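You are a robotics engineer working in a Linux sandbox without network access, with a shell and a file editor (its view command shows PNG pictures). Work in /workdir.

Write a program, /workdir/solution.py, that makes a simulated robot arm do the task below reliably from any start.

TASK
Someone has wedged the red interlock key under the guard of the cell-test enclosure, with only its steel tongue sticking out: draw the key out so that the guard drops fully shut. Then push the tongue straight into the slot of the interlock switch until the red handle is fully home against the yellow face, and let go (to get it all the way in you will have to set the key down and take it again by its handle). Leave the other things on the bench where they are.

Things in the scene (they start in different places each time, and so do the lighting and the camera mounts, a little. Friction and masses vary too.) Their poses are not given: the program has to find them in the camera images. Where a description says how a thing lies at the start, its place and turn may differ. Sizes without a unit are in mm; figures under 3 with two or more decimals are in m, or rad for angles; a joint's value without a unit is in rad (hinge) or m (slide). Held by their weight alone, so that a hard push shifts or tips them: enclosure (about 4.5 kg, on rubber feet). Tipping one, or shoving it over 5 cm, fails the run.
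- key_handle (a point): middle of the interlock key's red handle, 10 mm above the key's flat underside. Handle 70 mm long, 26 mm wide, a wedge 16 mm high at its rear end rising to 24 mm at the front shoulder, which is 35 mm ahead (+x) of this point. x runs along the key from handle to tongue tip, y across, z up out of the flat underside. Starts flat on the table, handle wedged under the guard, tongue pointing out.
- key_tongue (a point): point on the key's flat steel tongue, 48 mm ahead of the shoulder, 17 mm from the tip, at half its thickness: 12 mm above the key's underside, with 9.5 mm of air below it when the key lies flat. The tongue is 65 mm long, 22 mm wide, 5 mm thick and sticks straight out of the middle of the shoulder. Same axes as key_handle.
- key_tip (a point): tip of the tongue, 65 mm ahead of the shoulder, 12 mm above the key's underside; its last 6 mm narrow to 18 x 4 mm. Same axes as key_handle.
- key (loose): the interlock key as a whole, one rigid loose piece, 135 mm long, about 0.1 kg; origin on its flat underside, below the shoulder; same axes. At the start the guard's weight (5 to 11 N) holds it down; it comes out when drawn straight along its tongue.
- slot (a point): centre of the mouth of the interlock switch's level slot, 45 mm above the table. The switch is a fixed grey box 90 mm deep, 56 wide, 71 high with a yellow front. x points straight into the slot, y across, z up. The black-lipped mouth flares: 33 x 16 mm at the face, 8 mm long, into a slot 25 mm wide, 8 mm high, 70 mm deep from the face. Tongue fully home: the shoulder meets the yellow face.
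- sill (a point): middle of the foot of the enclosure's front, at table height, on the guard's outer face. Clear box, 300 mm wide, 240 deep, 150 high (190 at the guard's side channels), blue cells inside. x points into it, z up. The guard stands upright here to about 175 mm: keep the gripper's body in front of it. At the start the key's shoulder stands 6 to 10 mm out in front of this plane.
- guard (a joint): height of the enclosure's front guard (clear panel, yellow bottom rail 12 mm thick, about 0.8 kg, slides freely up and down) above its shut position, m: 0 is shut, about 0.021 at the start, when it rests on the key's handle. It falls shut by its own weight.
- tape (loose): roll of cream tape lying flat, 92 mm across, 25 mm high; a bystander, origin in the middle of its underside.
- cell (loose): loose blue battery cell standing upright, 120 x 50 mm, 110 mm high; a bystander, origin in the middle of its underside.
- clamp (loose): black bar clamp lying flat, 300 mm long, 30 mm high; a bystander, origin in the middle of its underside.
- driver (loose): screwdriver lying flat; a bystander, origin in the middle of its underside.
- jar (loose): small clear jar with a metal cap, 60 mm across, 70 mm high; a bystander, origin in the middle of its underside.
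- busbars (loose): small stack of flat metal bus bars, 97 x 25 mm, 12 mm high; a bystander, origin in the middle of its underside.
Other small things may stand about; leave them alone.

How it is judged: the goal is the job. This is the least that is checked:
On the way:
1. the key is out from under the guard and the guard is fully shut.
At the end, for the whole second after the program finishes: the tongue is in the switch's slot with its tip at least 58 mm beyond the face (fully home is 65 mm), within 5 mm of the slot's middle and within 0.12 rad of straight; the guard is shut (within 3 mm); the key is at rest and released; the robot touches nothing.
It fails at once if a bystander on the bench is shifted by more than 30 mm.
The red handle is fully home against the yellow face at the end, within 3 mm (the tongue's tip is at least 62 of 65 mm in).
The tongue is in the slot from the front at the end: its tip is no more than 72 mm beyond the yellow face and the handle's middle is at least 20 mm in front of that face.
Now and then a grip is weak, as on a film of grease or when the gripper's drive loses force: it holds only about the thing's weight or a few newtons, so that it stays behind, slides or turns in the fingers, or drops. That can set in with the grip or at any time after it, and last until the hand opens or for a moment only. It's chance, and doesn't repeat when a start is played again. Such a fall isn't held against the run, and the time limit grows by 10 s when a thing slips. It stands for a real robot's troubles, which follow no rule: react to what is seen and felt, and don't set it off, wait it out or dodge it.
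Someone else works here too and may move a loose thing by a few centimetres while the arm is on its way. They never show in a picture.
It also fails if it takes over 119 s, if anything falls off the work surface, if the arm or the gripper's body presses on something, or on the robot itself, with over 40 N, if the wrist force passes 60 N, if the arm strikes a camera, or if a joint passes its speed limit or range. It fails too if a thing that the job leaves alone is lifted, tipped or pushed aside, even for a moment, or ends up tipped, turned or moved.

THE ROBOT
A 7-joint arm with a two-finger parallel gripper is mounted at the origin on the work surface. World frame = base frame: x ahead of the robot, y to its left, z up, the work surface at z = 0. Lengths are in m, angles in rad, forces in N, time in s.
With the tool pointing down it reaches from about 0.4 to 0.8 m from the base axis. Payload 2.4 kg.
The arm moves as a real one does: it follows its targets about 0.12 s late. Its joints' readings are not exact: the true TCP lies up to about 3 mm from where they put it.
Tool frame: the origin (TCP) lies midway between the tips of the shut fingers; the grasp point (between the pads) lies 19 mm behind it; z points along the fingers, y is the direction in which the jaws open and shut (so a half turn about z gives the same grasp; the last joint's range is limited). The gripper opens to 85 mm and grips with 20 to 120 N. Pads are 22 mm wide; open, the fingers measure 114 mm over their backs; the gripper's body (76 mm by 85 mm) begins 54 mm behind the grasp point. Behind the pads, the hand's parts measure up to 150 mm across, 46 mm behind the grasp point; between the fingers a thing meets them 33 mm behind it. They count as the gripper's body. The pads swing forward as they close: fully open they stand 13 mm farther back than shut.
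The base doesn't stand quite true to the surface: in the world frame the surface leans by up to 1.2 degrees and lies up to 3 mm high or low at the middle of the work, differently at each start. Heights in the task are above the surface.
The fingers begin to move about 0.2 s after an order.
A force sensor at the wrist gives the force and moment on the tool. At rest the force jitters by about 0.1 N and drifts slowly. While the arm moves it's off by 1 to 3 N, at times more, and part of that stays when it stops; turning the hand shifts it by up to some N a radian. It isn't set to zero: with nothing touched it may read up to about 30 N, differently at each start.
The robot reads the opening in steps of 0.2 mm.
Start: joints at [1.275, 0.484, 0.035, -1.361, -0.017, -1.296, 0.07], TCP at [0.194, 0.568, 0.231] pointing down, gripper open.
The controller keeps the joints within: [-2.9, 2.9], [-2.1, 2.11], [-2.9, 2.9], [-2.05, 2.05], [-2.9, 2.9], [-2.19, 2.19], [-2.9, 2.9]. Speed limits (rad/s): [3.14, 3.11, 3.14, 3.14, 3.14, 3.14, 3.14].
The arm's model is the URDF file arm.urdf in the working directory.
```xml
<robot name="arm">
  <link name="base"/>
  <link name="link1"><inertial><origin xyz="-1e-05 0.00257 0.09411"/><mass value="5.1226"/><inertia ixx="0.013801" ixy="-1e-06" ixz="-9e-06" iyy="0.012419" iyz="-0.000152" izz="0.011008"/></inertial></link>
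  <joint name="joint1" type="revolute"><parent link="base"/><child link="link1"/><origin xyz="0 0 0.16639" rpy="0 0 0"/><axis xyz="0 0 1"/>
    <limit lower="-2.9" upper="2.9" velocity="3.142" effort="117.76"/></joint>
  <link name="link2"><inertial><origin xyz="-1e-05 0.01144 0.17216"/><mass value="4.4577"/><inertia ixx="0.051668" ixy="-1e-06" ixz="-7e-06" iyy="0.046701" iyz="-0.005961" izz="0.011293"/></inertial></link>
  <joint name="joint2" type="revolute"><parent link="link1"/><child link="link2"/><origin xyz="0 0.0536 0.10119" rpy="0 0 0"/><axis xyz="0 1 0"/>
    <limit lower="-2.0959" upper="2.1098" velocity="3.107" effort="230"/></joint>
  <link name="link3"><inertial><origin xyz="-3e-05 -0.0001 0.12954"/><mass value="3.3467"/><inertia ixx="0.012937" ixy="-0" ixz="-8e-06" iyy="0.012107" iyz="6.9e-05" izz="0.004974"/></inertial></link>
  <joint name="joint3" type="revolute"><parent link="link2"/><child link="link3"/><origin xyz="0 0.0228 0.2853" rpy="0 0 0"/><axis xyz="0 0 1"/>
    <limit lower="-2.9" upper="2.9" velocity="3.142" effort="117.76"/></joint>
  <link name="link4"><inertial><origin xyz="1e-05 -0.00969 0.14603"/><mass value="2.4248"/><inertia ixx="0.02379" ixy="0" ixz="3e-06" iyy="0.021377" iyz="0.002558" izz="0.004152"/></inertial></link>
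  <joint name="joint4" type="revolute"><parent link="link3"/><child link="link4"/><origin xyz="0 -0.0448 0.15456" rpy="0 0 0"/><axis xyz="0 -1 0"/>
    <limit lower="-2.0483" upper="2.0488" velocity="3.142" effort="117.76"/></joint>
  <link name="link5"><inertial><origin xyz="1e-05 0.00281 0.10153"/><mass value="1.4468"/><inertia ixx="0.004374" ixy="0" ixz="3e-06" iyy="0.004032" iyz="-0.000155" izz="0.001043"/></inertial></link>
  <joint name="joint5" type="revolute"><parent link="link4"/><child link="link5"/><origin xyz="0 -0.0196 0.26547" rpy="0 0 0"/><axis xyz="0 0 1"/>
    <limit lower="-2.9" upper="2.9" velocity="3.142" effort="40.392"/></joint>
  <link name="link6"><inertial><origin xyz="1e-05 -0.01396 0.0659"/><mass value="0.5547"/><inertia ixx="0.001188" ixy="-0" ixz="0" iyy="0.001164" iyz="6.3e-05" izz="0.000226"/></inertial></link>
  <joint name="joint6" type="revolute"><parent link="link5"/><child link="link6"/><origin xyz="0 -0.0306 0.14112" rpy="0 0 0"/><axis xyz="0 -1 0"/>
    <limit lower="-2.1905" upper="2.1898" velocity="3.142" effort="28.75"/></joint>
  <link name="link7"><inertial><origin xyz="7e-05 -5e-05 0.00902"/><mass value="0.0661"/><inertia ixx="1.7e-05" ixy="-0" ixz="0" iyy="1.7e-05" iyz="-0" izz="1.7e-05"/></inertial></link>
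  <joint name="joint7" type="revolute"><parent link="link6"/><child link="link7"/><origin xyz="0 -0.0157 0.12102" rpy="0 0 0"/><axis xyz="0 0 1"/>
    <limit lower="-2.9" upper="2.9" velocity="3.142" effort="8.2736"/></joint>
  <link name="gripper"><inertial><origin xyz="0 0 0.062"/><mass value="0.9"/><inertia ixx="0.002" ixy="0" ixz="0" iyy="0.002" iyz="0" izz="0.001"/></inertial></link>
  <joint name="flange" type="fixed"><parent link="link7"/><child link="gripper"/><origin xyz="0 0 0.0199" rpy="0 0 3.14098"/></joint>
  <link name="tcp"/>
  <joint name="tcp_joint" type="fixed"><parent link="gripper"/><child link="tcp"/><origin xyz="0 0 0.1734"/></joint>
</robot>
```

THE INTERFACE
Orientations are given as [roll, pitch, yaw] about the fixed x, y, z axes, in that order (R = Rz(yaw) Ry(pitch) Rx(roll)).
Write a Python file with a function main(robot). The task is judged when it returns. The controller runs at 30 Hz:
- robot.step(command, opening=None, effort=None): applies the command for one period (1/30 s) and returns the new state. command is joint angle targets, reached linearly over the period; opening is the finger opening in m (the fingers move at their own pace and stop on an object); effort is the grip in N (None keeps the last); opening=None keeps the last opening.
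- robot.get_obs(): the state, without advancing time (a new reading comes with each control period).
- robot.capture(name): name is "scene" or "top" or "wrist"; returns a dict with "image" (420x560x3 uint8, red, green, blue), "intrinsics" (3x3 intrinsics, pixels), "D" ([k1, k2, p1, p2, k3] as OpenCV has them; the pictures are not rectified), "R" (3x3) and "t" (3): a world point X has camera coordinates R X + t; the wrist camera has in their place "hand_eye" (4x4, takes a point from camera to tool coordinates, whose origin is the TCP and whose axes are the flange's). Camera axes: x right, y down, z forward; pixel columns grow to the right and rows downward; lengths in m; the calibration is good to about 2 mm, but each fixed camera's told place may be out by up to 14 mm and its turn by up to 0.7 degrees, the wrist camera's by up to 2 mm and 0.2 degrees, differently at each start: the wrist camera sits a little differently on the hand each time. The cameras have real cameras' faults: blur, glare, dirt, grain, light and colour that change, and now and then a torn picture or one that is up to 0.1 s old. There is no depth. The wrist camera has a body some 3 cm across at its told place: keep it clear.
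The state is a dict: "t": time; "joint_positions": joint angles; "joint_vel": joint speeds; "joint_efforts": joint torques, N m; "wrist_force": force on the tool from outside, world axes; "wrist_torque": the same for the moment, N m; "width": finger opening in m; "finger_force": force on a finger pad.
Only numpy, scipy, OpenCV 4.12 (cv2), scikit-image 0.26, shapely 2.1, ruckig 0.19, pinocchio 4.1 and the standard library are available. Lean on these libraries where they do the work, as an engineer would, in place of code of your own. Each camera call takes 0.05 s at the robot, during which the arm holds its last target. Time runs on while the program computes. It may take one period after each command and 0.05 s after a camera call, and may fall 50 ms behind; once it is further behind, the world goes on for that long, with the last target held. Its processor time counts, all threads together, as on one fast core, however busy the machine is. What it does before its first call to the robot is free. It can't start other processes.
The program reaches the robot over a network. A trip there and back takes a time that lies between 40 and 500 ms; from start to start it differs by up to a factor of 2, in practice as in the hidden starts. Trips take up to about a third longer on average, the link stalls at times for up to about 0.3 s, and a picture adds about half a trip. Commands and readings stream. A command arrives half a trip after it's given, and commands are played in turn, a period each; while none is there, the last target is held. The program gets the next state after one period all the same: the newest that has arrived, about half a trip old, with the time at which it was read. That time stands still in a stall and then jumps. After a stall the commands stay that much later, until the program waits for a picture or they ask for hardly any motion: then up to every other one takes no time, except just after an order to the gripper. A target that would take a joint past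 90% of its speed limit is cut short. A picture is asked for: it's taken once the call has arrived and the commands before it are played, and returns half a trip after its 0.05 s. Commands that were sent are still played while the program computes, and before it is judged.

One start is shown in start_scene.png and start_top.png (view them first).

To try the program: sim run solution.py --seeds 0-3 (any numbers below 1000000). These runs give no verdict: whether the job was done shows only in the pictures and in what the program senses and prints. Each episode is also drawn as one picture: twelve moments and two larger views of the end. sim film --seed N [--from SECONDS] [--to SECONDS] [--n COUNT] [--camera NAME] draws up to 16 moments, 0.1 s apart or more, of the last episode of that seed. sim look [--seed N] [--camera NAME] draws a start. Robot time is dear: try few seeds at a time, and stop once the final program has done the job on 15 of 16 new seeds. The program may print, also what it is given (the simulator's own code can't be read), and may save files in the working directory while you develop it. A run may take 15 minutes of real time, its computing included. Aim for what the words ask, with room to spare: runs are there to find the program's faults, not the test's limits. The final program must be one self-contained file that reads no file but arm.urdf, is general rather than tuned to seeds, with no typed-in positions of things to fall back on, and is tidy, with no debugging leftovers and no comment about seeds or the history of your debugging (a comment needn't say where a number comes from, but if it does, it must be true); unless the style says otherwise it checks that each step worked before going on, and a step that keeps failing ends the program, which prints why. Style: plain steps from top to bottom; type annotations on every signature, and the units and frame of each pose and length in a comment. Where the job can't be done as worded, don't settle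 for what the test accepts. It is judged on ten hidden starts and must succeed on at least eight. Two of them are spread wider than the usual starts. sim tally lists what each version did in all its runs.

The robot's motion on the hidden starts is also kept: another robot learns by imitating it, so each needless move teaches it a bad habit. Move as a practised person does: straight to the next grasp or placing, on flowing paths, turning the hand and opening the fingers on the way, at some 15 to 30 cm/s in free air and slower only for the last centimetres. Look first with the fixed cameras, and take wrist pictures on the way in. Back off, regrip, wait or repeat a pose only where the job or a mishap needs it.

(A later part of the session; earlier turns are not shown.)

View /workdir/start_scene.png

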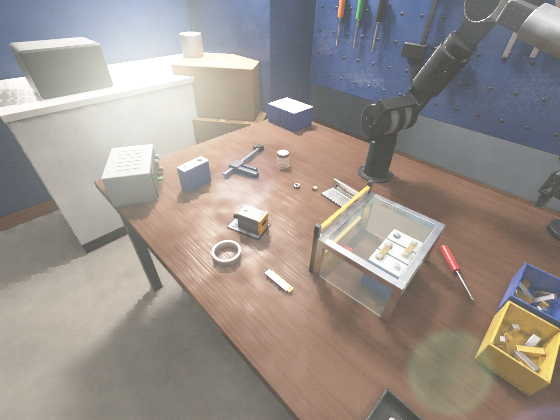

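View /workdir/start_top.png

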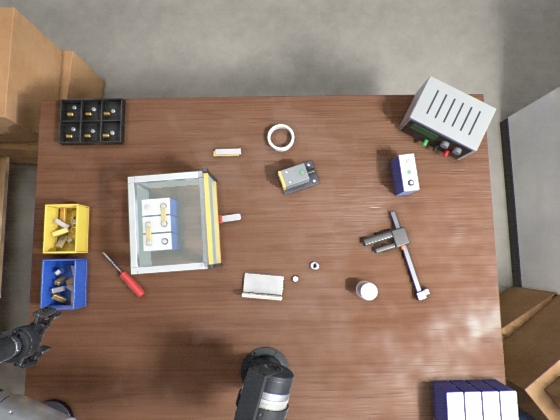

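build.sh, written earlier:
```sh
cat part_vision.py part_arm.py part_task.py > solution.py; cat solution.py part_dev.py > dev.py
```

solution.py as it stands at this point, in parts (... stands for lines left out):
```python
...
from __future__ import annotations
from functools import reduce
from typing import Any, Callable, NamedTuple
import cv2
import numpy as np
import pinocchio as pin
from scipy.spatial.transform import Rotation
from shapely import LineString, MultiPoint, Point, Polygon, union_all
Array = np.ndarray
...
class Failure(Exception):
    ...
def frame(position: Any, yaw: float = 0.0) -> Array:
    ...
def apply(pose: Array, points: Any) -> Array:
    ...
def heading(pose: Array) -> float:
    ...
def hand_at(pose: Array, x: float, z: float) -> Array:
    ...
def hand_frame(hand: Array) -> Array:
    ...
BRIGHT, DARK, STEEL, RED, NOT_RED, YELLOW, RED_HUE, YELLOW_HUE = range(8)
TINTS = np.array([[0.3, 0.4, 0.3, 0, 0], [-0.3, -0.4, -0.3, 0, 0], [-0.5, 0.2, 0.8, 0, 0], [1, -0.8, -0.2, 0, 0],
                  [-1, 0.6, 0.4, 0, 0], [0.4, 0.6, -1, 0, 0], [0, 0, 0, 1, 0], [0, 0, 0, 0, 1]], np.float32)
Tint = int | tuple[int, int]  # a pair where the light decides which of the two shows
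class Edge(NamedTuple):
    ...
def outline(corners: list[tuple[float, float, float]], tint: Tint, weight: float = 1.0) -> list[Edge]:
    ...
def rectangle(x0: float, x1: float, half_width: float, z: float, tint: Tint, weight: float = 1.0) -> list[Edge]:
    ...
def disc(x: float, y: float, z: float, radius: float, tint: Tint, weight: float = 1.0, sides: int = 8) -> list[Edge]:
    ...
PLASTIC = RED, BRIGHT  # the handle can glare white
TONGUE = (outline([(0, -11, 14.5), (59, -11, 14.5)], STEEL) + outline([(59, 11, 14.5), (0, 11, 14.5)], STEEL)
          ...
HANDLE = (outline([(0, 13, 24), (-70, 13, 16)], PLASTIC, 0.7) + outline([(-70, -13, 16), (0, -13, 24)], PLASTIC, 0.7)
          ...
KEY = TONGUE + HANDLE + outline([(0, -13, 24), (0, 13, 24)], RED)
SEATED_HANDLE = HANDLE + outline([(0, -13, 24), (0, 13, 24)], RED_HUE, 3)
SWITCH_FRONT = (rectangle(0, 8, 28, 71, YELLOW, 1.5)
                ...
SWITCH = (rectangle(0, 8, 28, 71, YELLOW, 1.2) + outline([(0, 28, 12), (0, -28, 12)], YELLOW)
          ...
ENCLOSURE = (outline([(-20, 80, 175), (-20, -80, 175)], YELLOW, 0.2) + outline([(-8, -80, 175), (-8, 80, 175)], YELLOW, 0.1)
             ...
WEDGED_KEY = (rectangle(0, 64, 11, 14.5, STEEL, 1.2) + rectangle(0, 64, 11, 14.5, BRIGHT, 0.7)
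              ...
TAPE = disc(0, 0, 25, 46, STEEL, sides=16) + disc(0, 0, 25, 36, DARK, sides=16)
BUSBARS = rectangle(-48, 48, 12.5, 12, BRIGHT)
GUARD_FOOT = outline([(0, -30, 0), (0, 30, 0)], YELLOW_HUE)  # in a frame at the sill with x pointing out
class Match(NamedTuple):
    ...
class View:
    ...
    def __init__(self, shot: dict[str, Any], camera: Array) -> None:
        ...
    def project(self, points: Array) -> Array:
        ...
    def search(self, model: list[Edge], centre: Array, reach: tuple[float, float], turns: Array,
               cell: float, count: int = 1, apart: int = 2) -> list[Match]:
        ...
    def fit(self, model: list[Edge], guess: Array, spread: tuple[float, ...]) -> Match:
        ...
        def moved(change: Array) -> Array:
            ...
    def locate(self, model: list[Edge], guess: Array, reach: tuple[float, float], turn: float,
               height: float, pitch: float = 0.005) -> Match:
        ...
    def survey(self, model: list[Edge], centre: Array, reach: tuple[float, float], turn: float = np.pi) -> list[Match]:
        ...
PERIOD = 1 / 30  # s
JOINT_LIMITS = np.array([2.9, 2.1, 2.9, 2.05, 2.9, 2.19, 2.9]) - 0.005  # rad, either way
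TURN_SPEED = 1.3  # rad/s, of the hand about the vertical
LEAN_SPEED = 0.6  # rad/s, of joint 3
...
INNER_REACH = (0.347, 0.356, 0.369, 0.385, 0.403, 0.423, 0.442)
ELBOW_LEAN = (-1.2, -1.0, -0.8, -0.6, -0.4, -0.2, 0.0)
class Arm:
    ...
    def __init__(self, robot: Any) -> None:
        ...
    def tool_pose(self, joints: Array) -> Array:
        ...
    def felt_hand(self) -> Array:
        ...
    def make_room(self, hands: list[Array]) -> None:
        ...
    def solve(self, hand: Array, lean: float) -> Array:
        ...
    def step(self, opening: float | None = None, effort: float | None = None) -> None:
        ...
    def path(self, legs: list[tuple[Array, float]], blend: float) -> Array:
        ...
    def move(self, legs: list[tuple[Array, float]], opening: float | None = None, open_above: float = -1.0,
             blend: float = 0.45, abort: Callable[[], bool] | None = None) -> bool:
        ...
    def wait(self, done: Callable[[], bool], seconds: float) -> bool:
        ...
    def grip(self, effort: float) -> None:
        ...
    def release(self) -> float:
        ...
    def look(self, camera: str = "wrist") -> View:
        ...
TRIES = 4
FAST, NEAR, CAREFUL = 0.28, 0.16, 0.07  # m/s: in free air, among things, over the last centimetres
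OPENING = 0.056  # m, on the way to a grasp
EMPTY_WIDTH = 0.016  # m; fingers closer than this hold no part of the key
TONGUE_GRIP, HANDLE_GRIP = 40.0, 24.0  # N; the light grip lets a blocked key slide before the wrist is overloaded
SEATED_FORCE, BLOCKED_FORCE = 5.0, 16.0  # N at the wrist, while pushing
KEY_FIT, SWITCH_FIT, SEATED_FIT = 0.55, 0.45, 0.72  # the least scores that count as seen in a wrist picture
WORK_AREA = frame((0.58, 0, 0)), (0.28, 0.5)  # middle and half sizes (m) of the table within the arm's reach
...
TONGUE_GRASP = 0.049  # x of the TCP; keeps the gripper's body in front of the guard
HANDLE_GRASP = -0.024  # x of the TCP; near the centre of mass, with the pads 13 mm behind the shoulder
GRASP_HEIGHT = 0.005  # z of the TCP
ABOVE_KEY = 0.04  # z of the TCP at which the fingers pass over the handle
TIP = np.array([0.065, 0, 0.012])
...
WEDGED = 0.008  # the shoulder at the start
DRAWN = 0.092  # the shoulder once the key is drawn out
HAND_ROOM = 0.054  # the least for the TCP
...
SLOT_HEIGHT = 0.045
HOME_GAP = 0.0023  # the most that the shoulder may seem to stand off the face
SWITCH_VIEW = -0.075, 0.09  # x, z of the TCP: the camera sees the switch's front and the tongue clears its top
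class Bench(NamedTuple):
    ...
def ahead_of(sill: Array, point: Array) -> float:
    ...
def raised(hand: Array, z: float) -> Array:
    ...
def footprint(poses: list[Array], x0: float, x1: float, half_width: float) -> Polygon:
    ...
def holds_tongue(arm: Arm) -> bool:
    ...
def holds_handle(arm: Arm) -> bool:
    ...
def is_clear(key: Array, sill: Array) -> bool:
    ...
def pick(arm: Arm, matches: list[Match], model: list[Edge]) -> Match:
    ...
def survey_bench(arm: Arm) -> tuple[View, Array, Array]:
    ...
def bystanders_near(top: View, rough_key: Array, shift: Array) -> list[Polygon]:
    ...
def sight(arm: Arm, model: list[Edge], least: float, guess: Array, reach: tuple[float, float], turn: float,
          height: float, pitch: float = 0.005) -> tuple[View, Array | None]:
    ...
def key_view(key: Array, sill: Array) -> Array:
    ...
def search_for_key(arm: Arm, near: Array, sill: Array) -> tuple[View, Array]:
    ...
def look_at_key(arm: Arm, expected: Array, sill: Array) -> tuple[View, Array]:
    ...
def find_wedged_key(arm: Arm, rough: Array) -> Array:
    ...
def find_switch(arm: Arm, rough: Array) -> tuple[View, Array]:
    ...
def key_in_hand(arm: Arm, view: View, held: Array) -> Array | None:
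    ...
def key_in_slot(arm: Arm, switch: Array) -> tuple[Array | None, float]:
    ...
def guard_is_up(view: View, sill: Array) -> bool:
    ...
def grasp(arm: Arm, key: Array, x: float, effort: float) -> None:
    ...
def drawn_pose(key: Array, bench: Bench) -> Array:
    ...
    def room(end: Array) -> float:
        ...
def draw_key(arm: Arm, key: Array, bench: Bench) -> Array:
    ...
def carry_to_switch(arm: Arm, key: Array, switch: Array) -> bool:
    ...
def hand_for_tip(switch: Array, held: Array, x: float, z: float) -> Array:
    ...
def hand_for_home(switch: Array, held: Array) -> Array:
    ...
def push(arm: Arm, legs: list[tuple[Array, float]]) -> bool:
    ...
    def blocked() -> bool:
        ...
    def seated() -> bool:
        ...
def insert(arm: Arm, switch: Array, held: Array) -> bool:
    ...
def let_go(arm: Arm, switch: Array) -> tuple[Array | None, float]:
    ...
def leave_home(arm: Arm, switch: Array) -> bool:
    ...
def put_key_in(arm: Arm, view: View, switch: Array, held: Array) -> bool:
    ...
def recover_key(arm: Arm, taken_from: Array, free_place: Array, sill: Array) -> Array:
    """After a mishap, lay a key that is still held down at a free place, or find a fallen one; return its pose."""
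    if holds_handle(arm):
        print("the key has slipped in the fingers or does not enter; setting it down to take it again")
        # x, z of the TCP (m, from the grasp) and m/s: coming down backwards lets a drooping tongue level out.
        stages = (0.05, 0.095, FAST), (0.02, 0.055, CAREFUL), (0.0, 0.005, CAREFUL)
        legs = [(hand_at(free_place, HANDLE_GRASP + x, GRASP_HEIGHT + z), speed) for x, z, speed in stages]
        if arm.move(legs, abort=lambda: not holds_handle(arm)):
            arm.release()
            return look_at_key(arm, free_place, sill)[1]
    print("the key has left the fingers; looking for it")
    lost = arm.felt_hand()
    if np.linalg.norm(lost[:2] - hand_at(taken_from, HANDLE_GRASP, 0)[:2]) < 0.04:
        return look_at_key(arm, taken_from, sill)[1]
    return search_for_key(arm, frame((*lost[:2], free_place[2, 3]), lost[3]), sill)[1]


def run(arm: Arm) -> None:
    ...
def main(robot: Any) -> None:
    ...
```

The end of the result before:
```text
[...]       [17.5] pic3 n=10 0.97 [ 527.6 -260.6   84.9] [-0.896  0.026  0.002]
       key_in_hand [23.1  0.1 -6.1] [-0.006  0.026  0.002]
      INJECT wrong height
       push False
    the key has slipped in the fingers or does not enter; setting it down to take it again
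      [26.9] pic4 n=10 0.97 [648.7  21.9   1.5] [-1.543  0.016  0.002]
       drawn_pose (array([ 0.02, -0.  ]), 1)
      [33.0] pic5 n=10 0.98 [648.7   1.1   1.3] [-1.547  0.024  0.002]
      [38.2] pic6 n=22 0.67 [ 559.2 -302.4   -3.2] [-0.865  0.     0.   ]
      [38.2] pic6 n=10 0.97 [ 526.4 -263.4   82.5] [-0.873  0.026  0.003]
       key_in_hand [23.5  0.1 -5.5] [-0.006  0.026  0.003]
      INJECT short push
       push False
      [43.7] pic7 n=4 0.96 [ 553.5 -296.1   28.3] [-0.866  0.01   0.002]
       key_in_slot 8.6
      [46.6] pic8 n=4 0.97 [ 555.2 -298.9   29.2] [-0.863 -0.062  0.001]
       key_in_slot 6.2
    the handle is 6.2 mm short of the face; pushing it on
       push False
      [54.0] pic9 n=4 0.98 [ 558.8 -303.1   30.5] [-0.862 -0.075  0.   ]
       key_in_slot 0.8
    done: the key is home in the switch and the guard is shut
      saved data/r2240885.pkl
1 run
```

```bash
cd /workdir; sed -i 's/stages = (0.05, 0.095, FAST), (0.02, 0.055, CAREFUL), (0.0, 0.005, CAREFUL)/stages = (0.055, 0.095, FAST), (0.025, 0.055, CAREFUL), (0.008, 0.005, CAREFUL)/' part_task.py; sh build.sh; awk 'length>120{print FILENAME": "FNR": "length}' solution.py; sed -n 1,400p solution.py
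```

```bash
cd /workdir; sed -n '401,$p' solution.py
```

```text
solution.py: 105: 121
solution.py: 111: 124
solution.py: 154: 121
solution.py: 157: 124
solution.py: 183: 121
solution.py: 250: 121
solution.py: 259: 124
solution.py: 567: 121
solution.py: 589: 124
solution.py: 620: 121
solution.py: 647: 123
solution.py: 657: 122
solution.py: 684: 125
"""Draw the interlock key from under the guard, take it by its handle and push it home in the switch.

Lengths are in m and angles in rad, except in the edge models, which are written in mm.
A pose is a 4x4 matrix, in the world frame unless its comment names another.
A hand pose is [x, y, z, yaw] of the TCP in the world frame with the fingers pointing straight down;
yaw is the heading of the tool's x axis, the side that carries the camera.
Key frame: origin on the underside below the shoulder, x towards the tip, z up.
Switch frame: origin on the table below the slot's mouth, x into the slot, z up.
"""
from __future__ import annotations

from functools import reduce
from typing import Any, Callable, NamedTuple

import cv2
import numpy as np
import pinocchio as pin
from scipy.spatial.transform import Rotation
from shapely import LineString, MultiPoint, Point, Polygon, union_all

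Array = np.ndarray
cv2.setNumThreads(1)


class Failure(Exception):
    """A step that cannot be made to work."""


# ---------------------------------------------------------------- poses

def frame(position: Any, yaw: float = 0.0) -> Array:
    """Level pose at a position (m) with a heading (rad)."""
    pose = np.eye(4)
    pose[:2, :2] = [[np.cos(yaw), -np.sin(yaw)], [np.sin(yaw), np.cos(yaw)]]
    pose[:3, 3] = position
    return pose


def apply(pose: Array, points: Any) -> Array:
    """Points (m) given in a pose's own frame, in its parent frame."""
    return np.asarray(points) @ pose[:3, :3].T + pose[:3, 3]


def heading(pose: Array) -> float:
    """Heading (rad) of a pose's x axis."""
    return float(np.arctan2(pose[1, 0], pose[0, 0]))


def hand_at(pose: Array, x: float, z: float) -> Array:
    """Hand pose in line with a thing, with the TCP x (m) ahead of and z (m) above its origin."""
    return np.r_[apply(frame(pose[:3, 3], heading(pose)), (x, 0, z)), heading(pose)]


def hand_frame(hand: Array) -> Array:
    """Level pose at the TCP of a hand pose, with x towards the camera and z up."""
    return frame(hand[:3], hand[3])


# ---------------------------------------------------------------- edge models

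# An edge is a step in a tint: weights on red, green, blue and on two colour ratios that shadows do not change.
BRIGHT, DARK, STEEL, RED, NOT_RED, YELLOW, RED_HUE, YELLOW_HUE = range(8)
TINTS = np.array([[0.3, 0.4, 0.3, 0, 0], [-0.3, -0.4, -0.3, 0, 0], [-0.5, 0.2, 0.8, 0, 0], [1, -0.8, -0.2, 0, 0],
                  [-1, 0.6, 0.4, 0, 0], [0.4, 0.6, -1, 0, 0], [0, 0, 0, 1, 0], [0, 0, 0, 0, 1]], np.float32)
Tint = int | tuple[int, int]  # a pair where the light decides which of the two shows


class Edge(NamedTuple):
    """Straight edge from a to b (m, the thing's frame); seen from above, one of its tints is stronger on its left."""
    a: Array
    b: Array
    tints: tuple[int, int]
    weight: float


def outline(corners: list[tuple[float, float, float]], tint: Tint, weight: float = 1.0) -> list[Edge]:
    """Edges joining corners (mm, the thing's frame) in turn."""
    points = np.array(corners, float) / 1000
    tints = tint if isinstance(tint, tuple) else (tint, tint)
    return [Edge(a, b, tints, weight) for a, b in zip(points, points[1:])]


def rectangle(x0: float, x1: float, half_width: float, z: float, tint: Tint, weight: float = 1.0) -> list[Edge]:
    """Level rectangle (mm, the thing's frame) that has the tint inside."""
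    y = half_width
    return outline([(x0, -y, z), (x1, -y, z), (x1, y, z), (x0, y, z), (x0, -y, z)], tint, weight)


def disc(x: float, y: float, z: float, radius: float, tint: Tint, weight: float = 1.0, sides: int = 8) -> list[Edge]:
    """Level disc (mm, the thing's frame) that has the tint inside."""
    corner = radius / np.cos(np.pi / sides) ** (2 / 3)  # so that the polygon lies on the circle on average
    turns = np.linspace(0, 2 * np.pi, sides + 1)
    return outline([(x + corner * np.cos(t), y + corner * np.sin(t), z) for t in turns], tint, weight)


PLASTIC = RED, BRIGHT  # the handle can glare white
TONGUE = (outline([(0, -11, 14.5), (59, -11, 14.5)], STEEL) + outline([(59, 11, 14.5), (0, 11, 14.5)], STEEL)
          + outline([(59, -9, 14), (65, -9, 14), (65, 9, 14), (59, 9, 14)], STEEL, 3)
          + outline([(0, 11, 14.5), (0, -11, 14.5)], STEEL, 2))
HANDLE = (outline([(0, 13, 24), (-70, 13, 16)], PLASTIC, 0.7) + outline([(-70, -13, 16), (0, -13, 24)], PLASTIC, 0.7)
          + outline([(-70, 13, 16), (-70, -13, 16)], PLASTIC, 2.5))
KEY = TONGUE + HANDLE + outline([(0, -13, 24), (0, 13, 24)], RED)
SEATED_HANDLE = HANDLE + outline([(0, -13, 24), (0, 13, 24)], RED_HUE, 3)
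SWITCH_FRONT = (rectangle(0, 8, 28, 71, YELLOW, 1.5)
                + outline([(8, -28, 71), (60, -28, 71)], BRIGHT, 0.5) + outline([(60, 28, 71), (8, 28, 71)], BRIGHT, 0.5)
                + disc(25, 18, 72.5, 3.5, BRIGHT) + disc(25, -18, 72.5, 3.5, BRIGHT))
SWITCH = (rectangle(0, 8, 28, 71, YELLOW, 1.2) + outline([(0, 28, 12), (0, -28, 12)], YELLOW)
          + rectangle(0, 90, 28, 71, BRIGHT, 0.7) + disc(72.5, 0, 71, 6, NOT_RED, 1.5)
          + rectangle(-4, 124, 42.5, 5, NOT_RED, 0.5) + rectangle(-4, 124, 42.5, 5, DARK, 0.4))
# The guard's top rail and the top of the enclosure's back, in the frame of the wedged key.
ENCLOSURE = (outline([(-20, 80, 175), (-20, -80, 175)], YELLOW, 0.2) + outline([(-8, -80, 175), (-8, 80, 175)], YELLOW, 0.1)
             + outline([(-248, 80, 150), (-248, -80, 150)], STEEL, 0.4))
WEDGED_KEY = (rectangle(0, 64, 11, 14.5, STEEL, 1.2) + rectangle(0, 64, 11, 14.5, BRIGHT, 0.7)
              + outline([(0, -11, 14.5), (0, 11, 14.5)], RED, 3) + outline([(-8, -80, 33), (-8, 80, 33)], BRIGHT, 0.3)
              + outline([(-8, -80, 33), (-8, 80, 33)], YELLOW, 0.2) + ENCLOSURE)
TAPE = disc(0, 0, 25, 46, STEEL, sides=16) + disc(0, 0, 25, 36, DARK, sides=16)
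BUSBARS = rectangle(-48, 48, 12.5, 12, BRIGHT)
GUARD_FOOT = outline([(0, -30, 0), (0, 30, 0)], YELLOW_HUE)  # in a frame at the sill with x pointing out


# ---------------------------------------------------------------- vision

class Match(NamedTuple):
    """Where a model lies in a picture, and how well its edges agree with the picture (0 to 1)."""
    score: float
    pose: Array


class View:
    """A picture together with the pose of the camera that took it."""

    def __init__(self, shot: dict[str, Any], camera: Array) -> None:
        self.lens = np.array(shot["intrinsics"])
        self.distortion = np.array(shot["D"])
        self.to_camera = np.linalg.inv(camera)
        colours = cv2.medianBlur(np.ascontiguousarray(shot["image"]), 3).astype(np.float32)
        ratios = -80 * np.diff(np.log(colours + 8), axis=2)  # red to green, green to blue
        self.image = np.dstack([colours, ratios])
        self.light = cv2.GaussianBlur(np.dstack([colours ** 2 / 255, ratios]), (0, 0), 0.8)  # roughly without gamma

    def project(self, points: Array) -> Array:
        """Pixels of world points (m), for an array of any shape."""
        seen = apply(self.to_camera, points)
        x, y = (seen[..., i] / np.maximum(seen[..., 2], 1e-3) for i in (0, 1))
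        k1, k2, p1, p2, k3 = self.distortion
        r2 = np.minimum(x * x + y * y, 2.0)
        radial = 1 + r2 * (k1 + r2 * (k2 + r2 * k3))
        u = x * radial + 2 * p1 * x * y + p2 * (r2 + 2 * x * x)
        v = y * radial + 2 * p2 * x * y + p1 * (r2 + 2 * y * y)
        return np.stack([u, v], -1) * self.lens.diagonal()[:2] + self.lens[:2, 2]

    def search(self, model: list[Edge], centre: Array, reach: tuple[float, float], turns: Array,
               cell: float, count: int = 1, apart: int = 2) -> list[Match]:
        """Best places of a model, some cells apart, on a grid of cell (m) and turns (rad) within reach (m) of a pose."""
        margin = int(max(np.hypot(*p[:2]) for e in model for p in (e.a, e.b)) / cell) + 2
        nx, ny = (int(r / cell) for r in reach)
        x, y = np.meshgrid(np.arange(-nx - margin, nx + margin + 1) * cell, np.arange(-ny - margin, ny + margin + 1) * cell)
        levels = [round((e.a[2] + e.b[2]) / 2, 3) for e in model]

        # Straighten the picture onto each level of the model and take each tint's softly normalised gradient.
        maps, gradients = {}, {}
        for z in set(levels):
            pixels = self.project(apply(centre, np.dstack([x, y, np.full_like(x, z)]))).astype(np.float32)
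            flat = cv2.remap(self.image, pixels, None, cv2.INTER_LINEAR, borderMode=cv2.BORDER_REPLICATE)
            maps[z] = cv2.GaussianBlur(flat, (0, 0), 0.8)
        for z, tint in {(z, tint) for z, edge in zip(levels, model) for tint in edge.tints}:
            shade = maps[z] @ TINTS[tint]
            dx, dy = cv2.Sobel(shade, -1, 1, 0), cv2.Sobel(shade, -1, 0, 1)
            size = cv2.magnitude(dx, dy)
            size = np.hypot(size, 3 * np.median(size[::4, ::4]) + 8)
            gradients[z, tint] = dx / size, dy / size

        # Sum the gradient across the model's edges, for every place and turn.
        scores = np.zeros((len(turns), 2 * ny + 1, 2 * nx + 1), np.float32)
        for score, turn in zip(scores, turns):
            turned = frame((0, 0, 0), turn)
            for edge, z in zip(model, levels):
                a, b = apply(turned, (edge.a, edge.b))[:, :2]
                steps = max(1, round(np.linalg.norm(b - a) / (3 * cell)))
                along = (b - a) / steps * edge.weight
                pairs = [gradients[z, tint] for tint in set(edge.tints)]
                across = reduce(np.maximum, [cv2.addWeighted(dx, -along[1], dy, along[0], 0) for dx, dy in pairs])
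                for i, j in np.rint((a + np.outer((np.arange(steps) + 0.5) / steps, b - a)) / cell).astype(int) + margin:
                    score += across[j:j + 2 * ny + 1, i:i + 2 * nx + 1]
        best = scores.max(0) / sum(e.weight * np.linalg.norm(e.b - e.a) for e in model)

        matches = []
        for _ in range(count):
            j, i = np.unravel_index(best.argmax(), best.shape)
            place = frame(((i - nx) * cell, (j - ny) * cell, 0), turns[scores[:, j, i].argmax()])
            matches.append(Match(float(best[j, i]), centre @ place))
            cv2.circle(best, (int(i), int(j)), apart, -1, -1)
        return matches

    def fit(self, model: list[Edge], guess: Array, spread: tuple[float, ...]) -> Match:
        """Fit a model to the picture's edges; spread is the doubt in the guess: x, y, z (m), roll, pitch, yaw (rad)."""
        rows = []
        for edge in model:
            length = np.linalg.norm(edge.b - edge.a)
            steps = max(1, round(length / 0.002))
            along = (edge.b - edge.a) / length
            rows += [(edge.a + along * length * (k + 0.5) / steps, along, TINTS[list(edge.tints)], edge.weight)
                     for k in range(steps)]
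        points, along, tints, weights = (np.array(column) for column in zip(*rows))

        def moved(change: Array) -> Array:
            step = np.eye(4)
            step[:3, 3] = change[:3] * spread[:3]
            step[:3, :3] = Rotation.from_rotvec(change[3:6] * spread[3:]).as_matrix()
            return guess @ step

        change = np.zeros(8)  # the pose's change in units of its spread, then how far bright and clipped areas bleed
        for window in (7, 4, 3):
            pose = moved(change)
            pixels = self.project(apply(pose, points))
            tangent = self.project(apply(pose, points + 1e-3 * along)) - pixels
            normal = tangent[:, ::-1] * (1, -1) / np.linalg.norm(tangent, axis=1, keepdims=True)

            # Find the steepest rise of the tint across each edge point.
            offsets = np.arange(-window - 2, window + 2.1, 0.5)
            lines = (pixels[:, None] + normal[:, None] * offsets[:, None]).astype(np.float32)
            colours = cv2.remap(self.light, lines, None, cv2.INTER_LINEAR, borderMode=cv2.BORDER_REPLICATE)
            shades = np.einsum("nkc,ntc->nkt", colours, tints)
            rises = (shades[:, 6:] - shades[:, :-6]).max(2)
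            offsets = offsets[3:-3]
            peak = (rises * np.exp(-0.5 * (offsets / window) ** 2))[:, 1:-1].argmax(1) + 1
            index = np.arange(len(peak))
            left, top, right = (rises[index, peak + k] for k in (-1, 0, 1))
            shift = np.clip((right - left) / np.maximum(2 * (2 * top - left - right), 1e-6), -1, 1)
            found = pixels + normal * (offsets[peak] + 0.5 * shift)[:, None]
            brightness = colours[..., :3].mean(2)
            inner, outer = brightness[index, peak + 6], brightness[index, peak]
            bleed = np.c_[(inner - outer) / (inner + outer + 1), 2.0 * (inner > 240) - 2.0 * (outer > 240)]  # pixels
            in_view = np.all((found > 3) & (found < np.array(self.image.shape[1::-1]) - 4), axis=1)
            trust = in_view * np.clip(top / (0.15 * (inner + outer) / 2 + 1), 0, 1)

            # Solve for the change that closes the misses, discounting stray edges.
            slopes = [np.sum((self.project(apply(moved(change + 0.01 * unit), points)) - pixels) * normal, 1) / 0.01
                      for unit in np.eye(8)[:6]]
            design = np.column_stack(slopes + [-bleed])
            wanted = np.sum((found - pixels) * normal, 1) + design[:, :6] @ change[:6]
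            for tolerance in (window, 2.0, 1.0, 0.7, 0.7, 0.7):  # pixels
                pull = weights * trust ** 2 / (tolerance ** 2 + (design @ change - wanted) ** 2)
                change = np.linalg.solve(design.T * pull @ design + 2 * np.eye(8), design.T @ (pull * wanted))

        # Score the rise where the model now lies against the picture's grain; chance edges cancel out.
        there = np.clip(np.rint((design @ change - wanted) / 0.5).astype(int) + peak, 0, rises.shape[1] - 1)
        rise = rises[index, there]
        agreement = rise / np.hypot(rise, 0.1 * (inner + outer) / 2 + 2)
        return Match(float((weights * in_view) @ agreement / max(weights @ in_view, 0.5 * weights.sum())), moved(change))

    def locate(self, model: list[Edge], guess: Array, reach: tuple[float, float], turn: float,
               height: float, pitch: float = 0.005) -> Match:
        """Pose of a thing within reach (m) and turn (rad) of a guess, with some doubt in height (m) and pitch (rad)."""
        turns = np.linspace(-turn, turn, 2 * int(turn / 0.07) + 3)
        spread = 0.01, 0.01, height, 0.003, pitch, 0.1
        rough = self.search(model, guess, reach, turns, 0.0015, 2)
        for z in (-1.5 * height, 1.5 * height):  # a wrong height misplaces the model's ends, so try others nearby
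            rough += self.search(model, rough[0].pose @ frame((0, 0, z)), (0.02, 0.006), np.array([-0.04, 0, 0.04]), 0.0015)
        fits = [self.fit(model, match.pose, spread) for match in rough]
        return max(fits, key=lambda m: m.score)

    def survey(self, model: list[Edge], centre: Array, reach: tuple[float, float], turn: float = np.pi) -> list[Match]:
        """Likely rough poses of a thing, best first, in a wide area: within reach (m) and turn (rad) of a pose."""
        rough = self.search(model, centre, reach, np.arange(-turn, turn, np.pi / 12), 0.005, 4, 10)
        fine = [self.search(model, m.pose, (0.012, 0.012), np.linspace(-0.2, 0.2, 9), 0.002)[0] for m in rough]
        return sorted(fine, key=lambda m: -m.score)


# ---------------------------------------------------------------- arm

PERIOD = 1 / 30  # s
JOINT_LIMITS = np.array([2.9, 2.1, 2.9, 2.05, 2.9, 2.19, 2.9]) - 0.005  # rad, either way
TURN_SPEED = 1.3  # rad/s, of the hand about the vertical
LEAN_SPEED = 0.6  # rad/s, of joint 3
# How near the base axis (m) the TCP gets at table height when joint 3 leans the elbow to the left (rad).
INNER_REACH = (0.347, 0.356, 0.369, 0.385, 0.403, 0.423, 0.442)
ELBOW_LEAN = (-1.2, -1.0, -0.8, -0.6, -0.4, -0.2, 0.0)


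class Arm:
    """The robot, commanded in hand poses."""

    def __init__(self, robot: Any) -> None:
        self.model = pin.buildModelFromUrdf("arm.urdf")
        self.data = self.model.createData()
        self.tcp = self.model.getFrameId("tcp")
        self.robot = robot
        self.state = robot.get_obs()
        self.joints = np.array(self.state["joint_positions"])  # the last command
        self.hand = self.felt_hand()  # the last commanded hand pose
        self.lean = 0.0  # rad, where the next move takes joint 3

    def tool_pose(self, joints: Array) -> Array:
        """Pose of the tool frame at some joint angles."""
        pin.framesForwardKinematics(self.model, self.data, joints)
        return self.data.oMf[self.tcp].homogeneous.copy()

    def felt_hand(self) -> Array:
        """Hand pose by the newest joint readings."""
        tool = self.tool_pose(np.array(self.state["joint_positions"]))
        return np.r_[tool[:3, 3], heading(tool)]

    def make_room(self, hands: list[Array]) -> None:
        """Have the elbow lean far enough to reach these hand poses and the lines between them, with 25 mm to spare."""
        nearest = LineString([hand[:2] for hand in hands]).distance(Point(0, 0))
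        self.lean = min(self.lean, float(np.interp(nearest - 0.025, INNER_REACH, ELBOW_LEAN)))

    def solve(self, hand: Array, lean: float) -> Array:
        """Joint angles near the last command for a hand pose and an angle of joint 3 (rad)."""
        goal = hand_frame(hand) @ np.diag([1.0, -1.0, -1.0, 1.0])
        joints = self.joints.copy()
        for _ in range(20):
            tool = self.tool_pose(joints)
            error = np.r_[goal[:3, 3] - tool[:3, 3], pin.log3(goal[:3, :3] @ tool[:3, :3].T), lean - joints[2]]
            if np.abs(error).max() < 1e-6 and np.all(np.abs(joints) < JOINT_LIMITS):
                return joints
            jacobian = pin.computeFrameJacobian(self.model, self.data, joints, self.tcp, pin.LOCAL_WORLD_ALIGNED)
            joints += np.linalg.solve(np.vstack([jacobian, np.eye(7)[2]]), error)
        raise Failure(f"the hand cannot reach {np.round(hand, 3)}")

    def step(self, opening: float | None = None, effort: float | None = None) -> None:
        """Send the joint command, and perhaps a finger opening (m) and grip (N), for one period."""
        self.state = self.robot.step(self.joints, opening, effort)

    def path(self, legs: list[tuple[Array, float]], blend: float) -> Array:
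        """Rows of hand pose and lean, one a period, along legs (end pose, m/s) whose corners blend over blend (s)."""
        rows, times = [np.r_[self.hand, self.joints[2]]], [0.0]
        for end, speed in legs:
            outward = np.arctan2(end[1], end[0])
            yaw = outward + (end[3] - outward + np.pi) % (2 * np.pi) - np.pi  # the turn that joint 7 can make
            rows.append(np.r_[end[:3], yaw, self.lean])
            change = np.abs(rows[-1] - rows[-2])
            times.append(times[-1] + max(np.linalg.norm(change[:3]) / speed, change[3] / TURN_SPEED,
                                         change[4] / LEAN_SPEED, 1e-3))
        window = np.hanning(round(blend / PERIOD) + 2)[1:-1]
        clock = np.arange(2 - len(window), np.ceil(times[-1] / PERIOD) + len(window)) * PERIOD
        return np.column_stack([np.convolve(np.interp(clock, times, column), window / window.sum(), "valid")
                                for column in np.array(rows).T])

    def move(self, legs: list[tuple[Array, float]], opening: float | None = None, open_above: float = -1.0,
             blend: float = 0.45, abort: Callable[[], bool] | None = None) -> bool:
        """Follow legs (hand pose, m/s); False if abort cut the move short.

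        The fingers go to the opening (m) on the way, once the TCP is higher than open_above (m, world).
        """
        for row in self.path(legs, blend):
            self.hand, self.joints = row[:4], self.solve(row[:4], row[4])
            self.step(opening if row[2] > open_above else None)
            if abort is not None and abort():
                return False
        return True

    def wait(self, done: Callable[[], bool], seconds: float) -> bool:
        """Hold still until something is felt; False if it is not within the time."""
        for _ in range(round(seconds / PERIOD)):
            if done():
                return True
            self.step()
        return done()

    def grip(self, effort: float) -> None:
        """Shut the fingers with an effort (N) and wait until they stop."""
        before = self.state["width"]
        widths: list[tuple[float, float]] = []
        for _ in range(round(3 / PERIOD)):
            self.step(0.0, effort)
            now, width = self.state["t"], self.state["width"]
            widths.append((now, width))
            if width < before - 0.003 and any(now - t > 0.08 and w - width < 0.0005 for t, w in widths):
                return
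        raise Failure("the fingers do not shut")

    def release(self) -> float:
        """Open the fingers just clear of the key and wait until they move; return the width (m) they started from."""
        narrowest = self.state["width"]
        opening = min(max(narrowest, 0.022) + 0.012, 0.085)
        for _ in range(round(3 / PERIOD)):
            self.step(opening)
            narrowest = min(narrowest, self.state["width"])
            if self.state["width"] > narrowest + 0.004:
                return narrowest
        raise Failure("the fingers do not open")

    def look(self, camera: str = "wrist") -> View:
        """Take a picture; for the wrist camera the arm first gets time to catch up with its target."""
        if camera == "wrist":
            for _ in range(6):
                self.step()
        shot = self.robot.capture(camera)
        self.state = self.robot.get_obs()
        if camera == "wrist":
            return View(shot, self.tool_pose(np.array(self.state["joint_positions"])) @ np.array(shot["hand_eye"]))
        to_camera = np.eye(4)
        to_camera[:3, :3], to_camera[:3, 3] = shot["R"], shot["t"]
        return View(shot, np.linalg.inv(to_camera))


# ---------------------------------------------------------------- the job
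```

```text
TRIES = 4
FAST, NEAR, CAREFUL = 0.28, 0.16, 0.07  # m/s: in free air, among things, over the last centimetres
OPENING = 0.056  # m, on the way to a grasp
EMPTY_WIDTH = 0.016  # m; fingers closer than this hold no part of the key
TONGUE_GRIP, HANDLE_GRIP = 40.0, 24.0  # N; the light grip lets a blocked key slide before the wrist is overloaded
SEATED_FORCE, BLOCKED_FORCE = 5.0, 16.0  # N at the wrist, while pushing
KEY_FIT, SWITCH_FIT, SEATED_FIT = 0.55, 0.45, 0.72  # the least scores that count as seen in a wrist picture
WORK_AREA = frame((0.58, 0, 0)), (0.28, 0.5)  # middle and half sizes (m) of the table within the arm's reach

# Key frame, m.
TONGUE_GRASP = 0.049  # x of the TCP; keeps the gripper's body in front of the guard
HANDLE_GRASP = -0.024  # x of the TCP; near the centre of mass, with the pads 13 mm behind the shoulder
GRASP_HEIGHT = 0.005  # z of the TCP
ABOVE_KEY = 0.04  # z of the TCP at which the fingers pass over the handle
TIP = np.array([0.065, 0, 0.012])

# Distances in front of the sill, m.
WEDGED = 0.008  # the shoulder at the start
DRAWN = 0.092  # the shoulder once the key is drawn out
HAND_ROOM = 0.054  # the least for the TCP

# Switch frame, m.
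SLOT_HEIGHT = 0.045
HOME_GAP = 0.0023  # the most that the shoulder may seem to stand off the face
SWITCH_VIEW = -0.075, 0.09  # x, z of the TCP: the camera sees the switch's front and the tongue clears its top


class Bench(NamedTuple):
    """What stands around the key while it is drawn."""
    sill: Array  # pose on the table behind the wedged key's shoulder, with x pointing out
    switch: Array  # pose
    bystanders: list[Polygon]  # outlines on the table, world, m


def ahead_of(sill: Array, point: Array) -> float:
    """Distance (m) of a world point in front of the sill."""
    return float((point - sill[:3, 3]) @ sill[:3, 0])


def raised(hand: Array, z: float) -> Array:
    """A hand pose lifted straight up to a world height (m), unless it is higher already."""
    return np.r_[hand[:2], max(hand[2], z), hand[3]]


def footprint(poses: list[Array], x0: float, x1: float, half_width: float) -> Polygon:
    """Area of the table (world, m) that a rectangle (m, own frame) sweeps between some poses."""
    corners = [(x, y, 0) for x in (x0, x1) for y in (-half_width, half_width)]
    return MultiPoint(np.vstack([apply(pose, corners)[:, :2] for pose in poses])).convex_hull


def holds_tongue(arm: Arm) -> bool:
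    """Whether the fingers stand as far apart as the tongue is wide."""
    return EMPTY_WIDTH < arm.state["width"] < 0.025


def holds_handle(arm: Arm) -> bool:
    """Whether the fingers stand as far apart as the handle is wide."""
    return 0.0235 < arm.state["width"] < 0.029


def is_clear(key: Array, sill: Array) -> bool:
    """Whether the key is out from under the guard with room for the hand at its handle."""
    rear, hold = apply(key, [(-0.07, 0, 0), (HANDLE_GRASP, 0, 0)])
    return ahead_of(sill, rear) > 0.006 and ahead_of(sill, hold) > HAND_ROOM


# Finding things.

def pick(arm: Arm, matches: list[Match], model: list[Edge]) -> Match:
    """The best of the top camera's matches; on a close call the scene camera, looking for a model, has its say."""
    if matches[0].score - matches[1].score > 0.12:
        return matches[0]
    view = arm.look("scene")
    votes = [view.search(model, match.pose, (0.06, 0.06), np.zeros(1), 0.004)[0].score for match in matches]
    return matches[np.argmax([match.score + 0.5 * vote for match, vote in zip(matches, votes)])]


def survey_bench(arm: Arm) -> tuple[View, Array, Array]:
    """Top picture with rough poses of the wedged key and of the switch, whose slot faces the robot's side."""
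    for _ in range(TRIES):
        view = arm.look("top")
        key = pick(arm, view.survey(WEDGED_KEY, *WORK_AREA), ENCLOSURE)
        switch = pick(arm, view.survey(SWITCH, *WORK_AREA, turn=2.1), SWITCH)
        if key.score > 0.4 and switch.score > 0.2:
            return view, key.pose, switch.pose
    raise Failure("the top camera does not show the key and the switch")


def bystanders_near(top: View, rough_key: Array, shift: Array) -> list[Polygon]:
    """Outlines (world, m) of the tape and the bus bars if they lie near the key's way out, corrected by a shift (m)."""
    outlines = []
    for model, turns in ((TAPE, np.zeros(1)), (BUSBARS, np.arange(16) * np.pi / 16)):
        match = top.search(model, rough_key @ frame((0.15, 0, 0)), (0.09, 0.13), turns, 0.003)[0]
        if match.score > 0.76:
            outlines.append(MultiPoint(apply(match.pose, [edge.a for edge in model])[:, :2] + shift).convex_hull)
    return outlines


def sight(arm: Arm, model: list[Edge], least: float, guess: Array, reach: tuple[float, float], turn: float,
          height: float, pitch: float = 0.005) -> tuple[View, Array | None]:
    """Wrist picture and a thing's pose in it (see View.locate); a picture that scores under least is taken again."""
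    for _ in range(2):
        view = arm.look()
        match = view.locate(model, guess, reach, turn, height, pitch)
        if match.score > least:
            return view, match.pose
    return view, None


def key_view(key: Array, sill: Array) -> Array:
    """Hand pose that shows the whole key to the wrist camera; near the guard, the gripper's body stays above it."""
    x = HAND_ROOM + 0.014 - ahead_of(sill, key[:3, 3])
    return hand_at(key, x, 0.11) if x > 0 else hand_at(key, max(x, -0.012), 0.06)


def search_for_key(arm: Arm, near: Array, sill: Array) -> tuple[View, Array]:
    """Find a key that is not where it should be, from high above a pose, and then look at it more closely."""
    for x, z in ((0.0, 0.21), (-0.04, 0.3)):  # m, the TCP relative to that pose
        above = hand_at(near, x, z)
        arm.move([(raised(arm.hand, 0.15), FAST), (above, FAST)], 0.085, open_above=0.08)
        rough = arm.look().survey(KEY, near, (z - 0.03, z - 0.03))[0]
        if rough.score < 0.55:
            continue
        close = raised(key_view(rough.pose, sill), 0.11)
        arm.make_room([close, hand_at(rough.pose, HANDLE_GRASP, 0), hand_at(rough.pose, TONGUE_GRASP, 0)])
        arm.move([(raised(close, 0.19), FAST), (close, FAST)])
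        view, key = sight(arm, KEY, KEY_FIT, rough.pose, (0.02, 0.02), 0.2, 0.004)
        if key is not None:
            return view, key
    raise Failure("the key is lost, or does not lie flat")


def look_at_key(arm: Arm, expected: Array, sill: Array) -> tuple[View, Array]:
    """Rise from a key just let go and see where it lies; it may have slipped or been moved."""
    clear = expected[2, 3] + ABOVE_KEY
    arm.move([(raised(arm.hand, clear), NEAR), (key_view(expected, sill), FAST)], OPENING, open_above=clear - 0.01)
    view, key = sight(arm, KEY, KEY_FIT, expected, (0.075, 0.05), 0.3, 0.003)
    return (view, key) if key is not None else search_for_key(arm, expected, sill)


def find_wedged_key(arm: Arm, rough: Array) -> Array:
    """Pass over the enclosure to the key's tongue and measure the key's pose."""
    sill = rough @ frame((-WEDGED, 0, 0))
    close = key_view(rough, sill)
    arm.move([(raised(close, 0.22), FAST), (close, FAST)], blend=0.6)
    _, key = sight(arm, KEY, KEY_FIT, rough, (0.045, 0.045), 0.25, 0.004)
    return key if key is not None else search_for_key(arm, rough, sill)[1]


def find_switch(arm: Arm, rough: Array) -> tuple[View, Array]:
    """Measure the switch's pose; if its front is not in view, look at it from above first."""
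    view, switch = sight(arm, SWITCH_FRONT, SWITCH_FIT, rough, (0.03, 0.03), 0.25, 0.005)
    if switch is None:
        above = hand_at(rough, -0.02, 0.2)
        arm.move([(raised(arm.hand, 0.15), FAST), (above, FAST)])
        rough = arm.look().survey(SWITCH, rough, (0.15, 0.15))[0].pose
        close = hand_at(rough, *SWITCH_VIEW)
        arm.make_room([close, hand_at(rough, -0.1, 0)])
        arm.move([(raised(close, 0.16), FAST), (close, NEAR)])
        view, switch = sight(arm, SWITCH_FRONT, SWITCH_FIT, rough, (0.03, 0.03), 0.25, 0.005)
    if switch is None:
        raise Failure("the wrist camera does not show the switch")
    return view, switch


def key_in_hand(arm: Arm, view: View, held: Array) -> Array | None:
    """Measure the key's pose in the hand's level frame, starting from held; None if it has slipped too far to insert."""
    hand = hand_frame(arm.felt_hand())
    match = view.locate(KEY, hand @ held, (0.02, 0.003), 0.01, 0.003, 0.04)
    held = np.linalg.inv(hand) @ match.pose
    usable = match.score > KEY_FIT and abs(held[2, 0]) < 0.15 and 0.016 < held[0, 3] < 0.05
    return held if usable else None


def key_in_slot(arm: Arm, switch: Array) -> tuple[Array | None, float]:
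    """The key's pose, or None if it is not well into the slot, and the gap (m) from its shoulder to the face."""
    middle = switch @ frame((-0.018, 0, SLOT_HEIGHT - TIP[2]))
    view, key = sight(arm, SEATED_HANDLE, SEATED_FIT, middle, (0.025, 0.006), 0.04, 0.001, 0.03)
    if key is None:
        return None, np.inf
    face = view.fit(SWITCH_FRONT, switch, (0.002, 0.002, 0.001, 0.003, 0.003, 0.01))
    shoulder = apply(np.linalg.inv(face.pose if face.score > SWITCH_FIT else switch) @ key, (0, 0, TIP[2]))
    in_line = shoulder[0] < 0.003 and abs(shoulder[1]) < 0.005
    return (key, -shoulder[0]) if in_line else (None, np.inf)


def guard_is_up(view: View, sill: Array) -> bool:
    """Whether a picture shows the guard's foot at the height of the handle and not on the table."""
    down, up = (view.search(GUARD_FOOT, sill @ frame((0, 0, z)), (0.006, 0.0), np.linspace(-0.15, 0.15, 5), 0.0015)[0].score
                for z in (0.0, 0.02))
    return down < 0.2 and up > 0.5


# Drawing the key out.

def grasp(arm: Arm, key: Array, x: float, effort: float) -> None:
    """Come down on the key at x (m, key frame) and grip it with an effort (N)."""
    arm.move([(hand_at(key, x, ABOVE_KEY), NEAR), (hand_at(key, x, GRASP_HEIGHT), CAREFUL)], OPENING)
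    arm.grip(effort)


def drawn_pose(key: Array, bench: Bench) -> Array:
    """Where to leave the key: straight along its tongue, and aside only as far as things close by demand."""
    distance = max(DRAWN - ahead_of(bench.sill, key[:3, 3]), 0.02)
    box = footprint([bench.switch], 0, 0.09, 0.028)
    low = union_all([footprint([bench.switch], -0.004, 0.124, 0.0425)] + bench.bystanders)

    def room(end: Array) -> float:
        """The least gap (m) from the knuckles to the switch's box, and from the fingertips and key to low things."""
        return min(footprint([key, end], TONGUE_GRASP - 0.02, TONGUE_GRASP + 0.02, 0.058).distance(box),
                   footprint([end], HANDLE_GRASP - 0.02, HANDLE_GRASP + 0.02, 0.064).distance(box),
                   footprint([key, end], TONGUE_GRASP - 0.014, TIP[0], 0.031).distance(low),
                   footprint([end], HANDLE_GRASP - 0.014, HANDLE_GRASP + 0.014, 0.043).distance(low))

    ends = [key @ frame((distance, aside, 0)) for aside in sorted(np.arange(-18, 19) * 0.005, key=abs)]
    return max(ends, key=lambda end: min(room(end), 0.013))


def draw_key(arm: Arm, key: Array, bench: Bench) -> Array:
    """Draw the key along its tongue until it lies free, let go, see that the guard is shut and return the key's pose."""
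    for _ in range(TRIES + 1):
        end = drawn_pose(key, bench)
        arm.make_room([hand_at(end, TONGUE_GRASP, 0), hand_at(end, HANDLE_GRASP, 0)])
        grasp(arm, key, TONGUE_GRASP, TONGUE_GRIP)
        if holds_tongue(arm):
            arm.move([(hand_at(end, TONGUE_GRASP, GRASP_HEIGHT + 0.0015), 0.12)], abort=lambda: not holds_tongue(arm))
        else:
            key = end = key @ frame((0, 0, -0.004))  # fingers that find nothing have most likely shut above the tongue
        if arm.release() > EMPTY_WIDTH:
            key = end
        view, key = look_at_key(arm, key, bench.sill)
        if not is_clear(key, bench.sill):
            print("the key did not come out; taking the tongue again")
        elif guard_is_up(view, bench.sill) and guard_is_up(arm.look(), bench.sill):
            raise Failure("the key is out but the guard has not dropped")
        else:
            return key
    raise Failure("the key does not come out from under the guard")


# Putting the key into the switch.

def carry_to_switch(arm: Arm, key: Array, switch: Array) -> bool:
    """Lift the gripped key and bring it to where the camera sees the switch; False if it leaves the fingers."""
    close = hand_at(switch, *SWITCH_VIEW)
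    arm.make_room([arm.hand, close])
    return arm.move([(hand_at(key, HANDLE_GRASP + 0.005, 0.085), 0.2), (close, FAST)], abort=lambda: not holds_handle(arm))


def hand_for_tip(switch: Array, held: Array, x: float, z: float) -> Array:
    """Hand pose that lines the held key up with the slot and puts its tip at x, z (m, switch frame)."""
    yaw = heading(switch) - heading(held)
    return np.r_[apply(switch, (x, 0, z)) - apply(frame((0, 0, 0), yaw) @ held, TIP), yaw]


def hand_for_home(switch: Array, held: Array) -> Array:
    """Hand pose that presses the key home, 3 mm into the arm's give; the slot turns a tilted key level in the fingers."""
    level = frame(held[:3, 3], heading(held))
    level[2, 3] -= held[2, 0] * held[0, 3]
    return hand_for_tip(switch, level, TIP[0] + 0.003, SLOT_HEIGHT)


def push(arm: Arm, legs: list[tuple[Array, float]]) -> bool:
    """Follow legs that end with the key pressed home, easing off if it is blocked; True if it is felt to seat."""
    free = np.array(arm.state["wrist_force"])
    home = hand_frame(legs[-1][0])

    def blocked() -> bool:
        return bool(np.linalg.norm(arm.state["wrist_force"] - free) > BLOCKED_FORCE)

    def seated() -> bool:
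        against = (free - arm.state["wrist_force"]) @ home[:3, 0]
        return bool(against > SEATED_FORCE and np.linalg.norm(arm.felt_hand()[:3] - home[:3, 3]) < 0.008)

    if arm.move(legs, blend=0.35, abort=lambda: blocked() or not holds_handle(arm)):
        arm.wait(lambda: seated() or blocked(), 1.2)
    result = seated()
    if blocked():
        arm.move([(arm.felt_hand(), FAST)], blend=0.1)
    return result


def insert(arm: Arm, switch: Array, held: Array) -> bool:
    """Bring the tip down in front of the mouth and push the key in, slowly through the flare; True if it is felt to seat."""
    tip = apply(np.linalg.inv(switch) @ hand_frame(arm.hand) @ held, TIP)
    stages = ((-0.009, tip[2] - 0.008, 0.12), (-0.009, SLOT_HEIGHT, 0.12),  # x, z of the tip (m, switch frame), m/s
              (0.022, SLOT_HEIGHT, 0.025), (0.03, SLOT_HEIGHT, 0.05))
    legs = [(hand_for_tip(switch, held, x, z), speed) for x, z, speed in stages]
    return push(arm, legs + [(hand_for_home(switch, held), 0.05)])


def let_go(arm: Arm, switch: Array) -> tuple[Array | None, float]:
    """Let go of the inserted key, withdraw and look at it (see key_in_slot)."""
    arm.release()
    arm.move([(raised(arm.hand, switch[2, 3] + 0.07), NEAR), (hand_at(switch, *SWITCH_VIEW), NEAR)], OPENING)
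    return key_in_slot(arm, switch)


def leave_home(arm: Arm, switch: Array) -> bool:
    """Let go and check the key, pushing it on if it stopped short; False if it is not seen in the slot."""
    key, gap = let_go(arm, switch)
    for _ in range(TRIES):
        if key is None or gap < HOME_GAP:
            return key is not None
        print(f"the handle is {1000 * gap:.1f} mm short of the face; pushing it on")
        grasp(arm, key, HANDLE_GRASP, HANDLE_GRIP)
        if holds_handle(arm):
            push(arm, [(hand_for_home(switch, np.linalg.inv(hand_frame(arm.hand)) @ key), 0.03)])
        key, gap = let_go(arm, switch)
    if gap >= HOME_GAP:
        raise Failure("the key does not go fully home")
    return True


def put_key_in(arm: Arm, view: View, switch: Array, held: Array) -> bool:
    """Insert the held key and leave it home; False if it has slipped, fallen or would not enter."""
    held = key_in_hand(arm, view, held)
    if held is None or not holds_handle(arm):
        return False
    if insert(arm, switch, held):
        if not leave_home(arm, switch):
            print("the key was felt to seat, but the camera cannot confirm it")
        return True
    short = np.linalg.norm(arm.hand[:3] - hand_for_home(switch, held)[:3])  # m
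    if holds_handle(arm) and short < 0.04 and key_in_slot(arm, switch)[0] is not None:
        return leave_home(arm, switch)
    if holds_handle(arm):
        back = hand_for_tip(switch, held, -0.018, SLOT_HEIGHT)
        arm.move([(back, CAREFUL), (raised(back, switch[2, 3] + SWITCH_VIEW[1]), NEAR)])
    return False


def recover_key(arm: Arm, taken_from: Array, free_place: Array, sill: Array) -> Array:
    """After a mishap, lay a key that is still held down at a free place, or find a fallen one; return its pose."""
    if holds_handle(arm):
        print("the key has slipped in the fingers or does not enter; setting it down to take it again")
        # x, z of the TCP (m, from the grasp) and m/s: coming down backwards lets a drooping tongue level out.
        stages = (0.055, 0.095, FAST), (0.025, 0.055, CAREFUL), (0.008, 0.005, CAREFUL)
        legs = [(hand_at(free_place, HANDLE_GRASP + x, GRASP_HEIGHT + z), speed) for x, z, speed in stages]
        if arm.move(legs, abort=lambda: not holds_handle(arm)):
            arm.release()
            return look_at_key(arm, free_place, sill)[1]
    print("the key has left the fingers; looking for it")
    lost = arm.felt_hand()
    if np.linalg.norm(lost[:2] - hand_at(taken_from, HANDLE_GRASP, 0)[:2]) < 0.04:
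        return look_at_key(arm, taken_from, sill)[1]
    return search_for_key(arm, frame((*lost[:2], free_place[2, 3]), lost[3]), sill)[1]


def run(arm: Arm) -> None:
    """The whole job, step by step."""
    # 1. Find the key and the switch roughly, and lean the elbow as far as the job needs.
    top, rough_key, switch = survey_bench(arm)
    arm.make_room([hand_at(rough_key, TONGUE_GRASP, 0), hand_at(rough_key, TONGUE_GRASP + DRAWN, 0),
                   hand_at(rough_key, HANDLE_GRASP + DRAWN, 0), hand_at(switch, -0.1, 0)])

    # 2. Measure the key closely. Most of the top camera's error there holds for the things around it as well.
    key = find_wedged_key(arm, rough_key)
    shift = np.clip(key[:2, 3] - rough_key[:2, 3], -0.03, 0.03)  # world, m
    switch[:2, 3] += shift
    bench = Bench(key @ frame((-WEDGED, 0, 0)), switch, bystanders_near(top, rough_key, shift))

    # 3. Draw the key out, so that the guard drops, and leave it lying on the table.
    key = free_place = draw_key(arm, key, bench)

    for _ in range(TRIES + 1):
        # 4. Take the key by its handle.
        grasp(arm, key, HANDLE_GRASP, HANDLE_GRIP)
        held = np.linalg.inv(hand_frame(arm.hand)) @ key  # the key's pose in the hand's level frame
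        if not holds_handle(arm):
            print("missed the handle; looking again")
            arm.release()
            _, key = look_at_key(arm, key, bench.sill)
        else:
            # 5. Carry it to the switch, measure the two in one picture, push it home and let go.
            if carry_to_switch(arm, key, switch):
                view, switch = find_switch(arm, switch)
                if put_key_in(arm, view, switch, held):
                    return
            key = recover_key(arm, key, free_place, bench.sill)
        if not is_clear(key, bench.sill):
            key = draw_key(arm, key, bench)
    raise Failure("the key could not be brought into the slot")


def main(robot: Any) -> None:
    """Do the job and print how it ended."""
    try:
        run(Arm(robot))
        print("done: the key is home in the switch and the guard is shut")
    except Failure as failure:
        print(f"stopped: {failure}")
```

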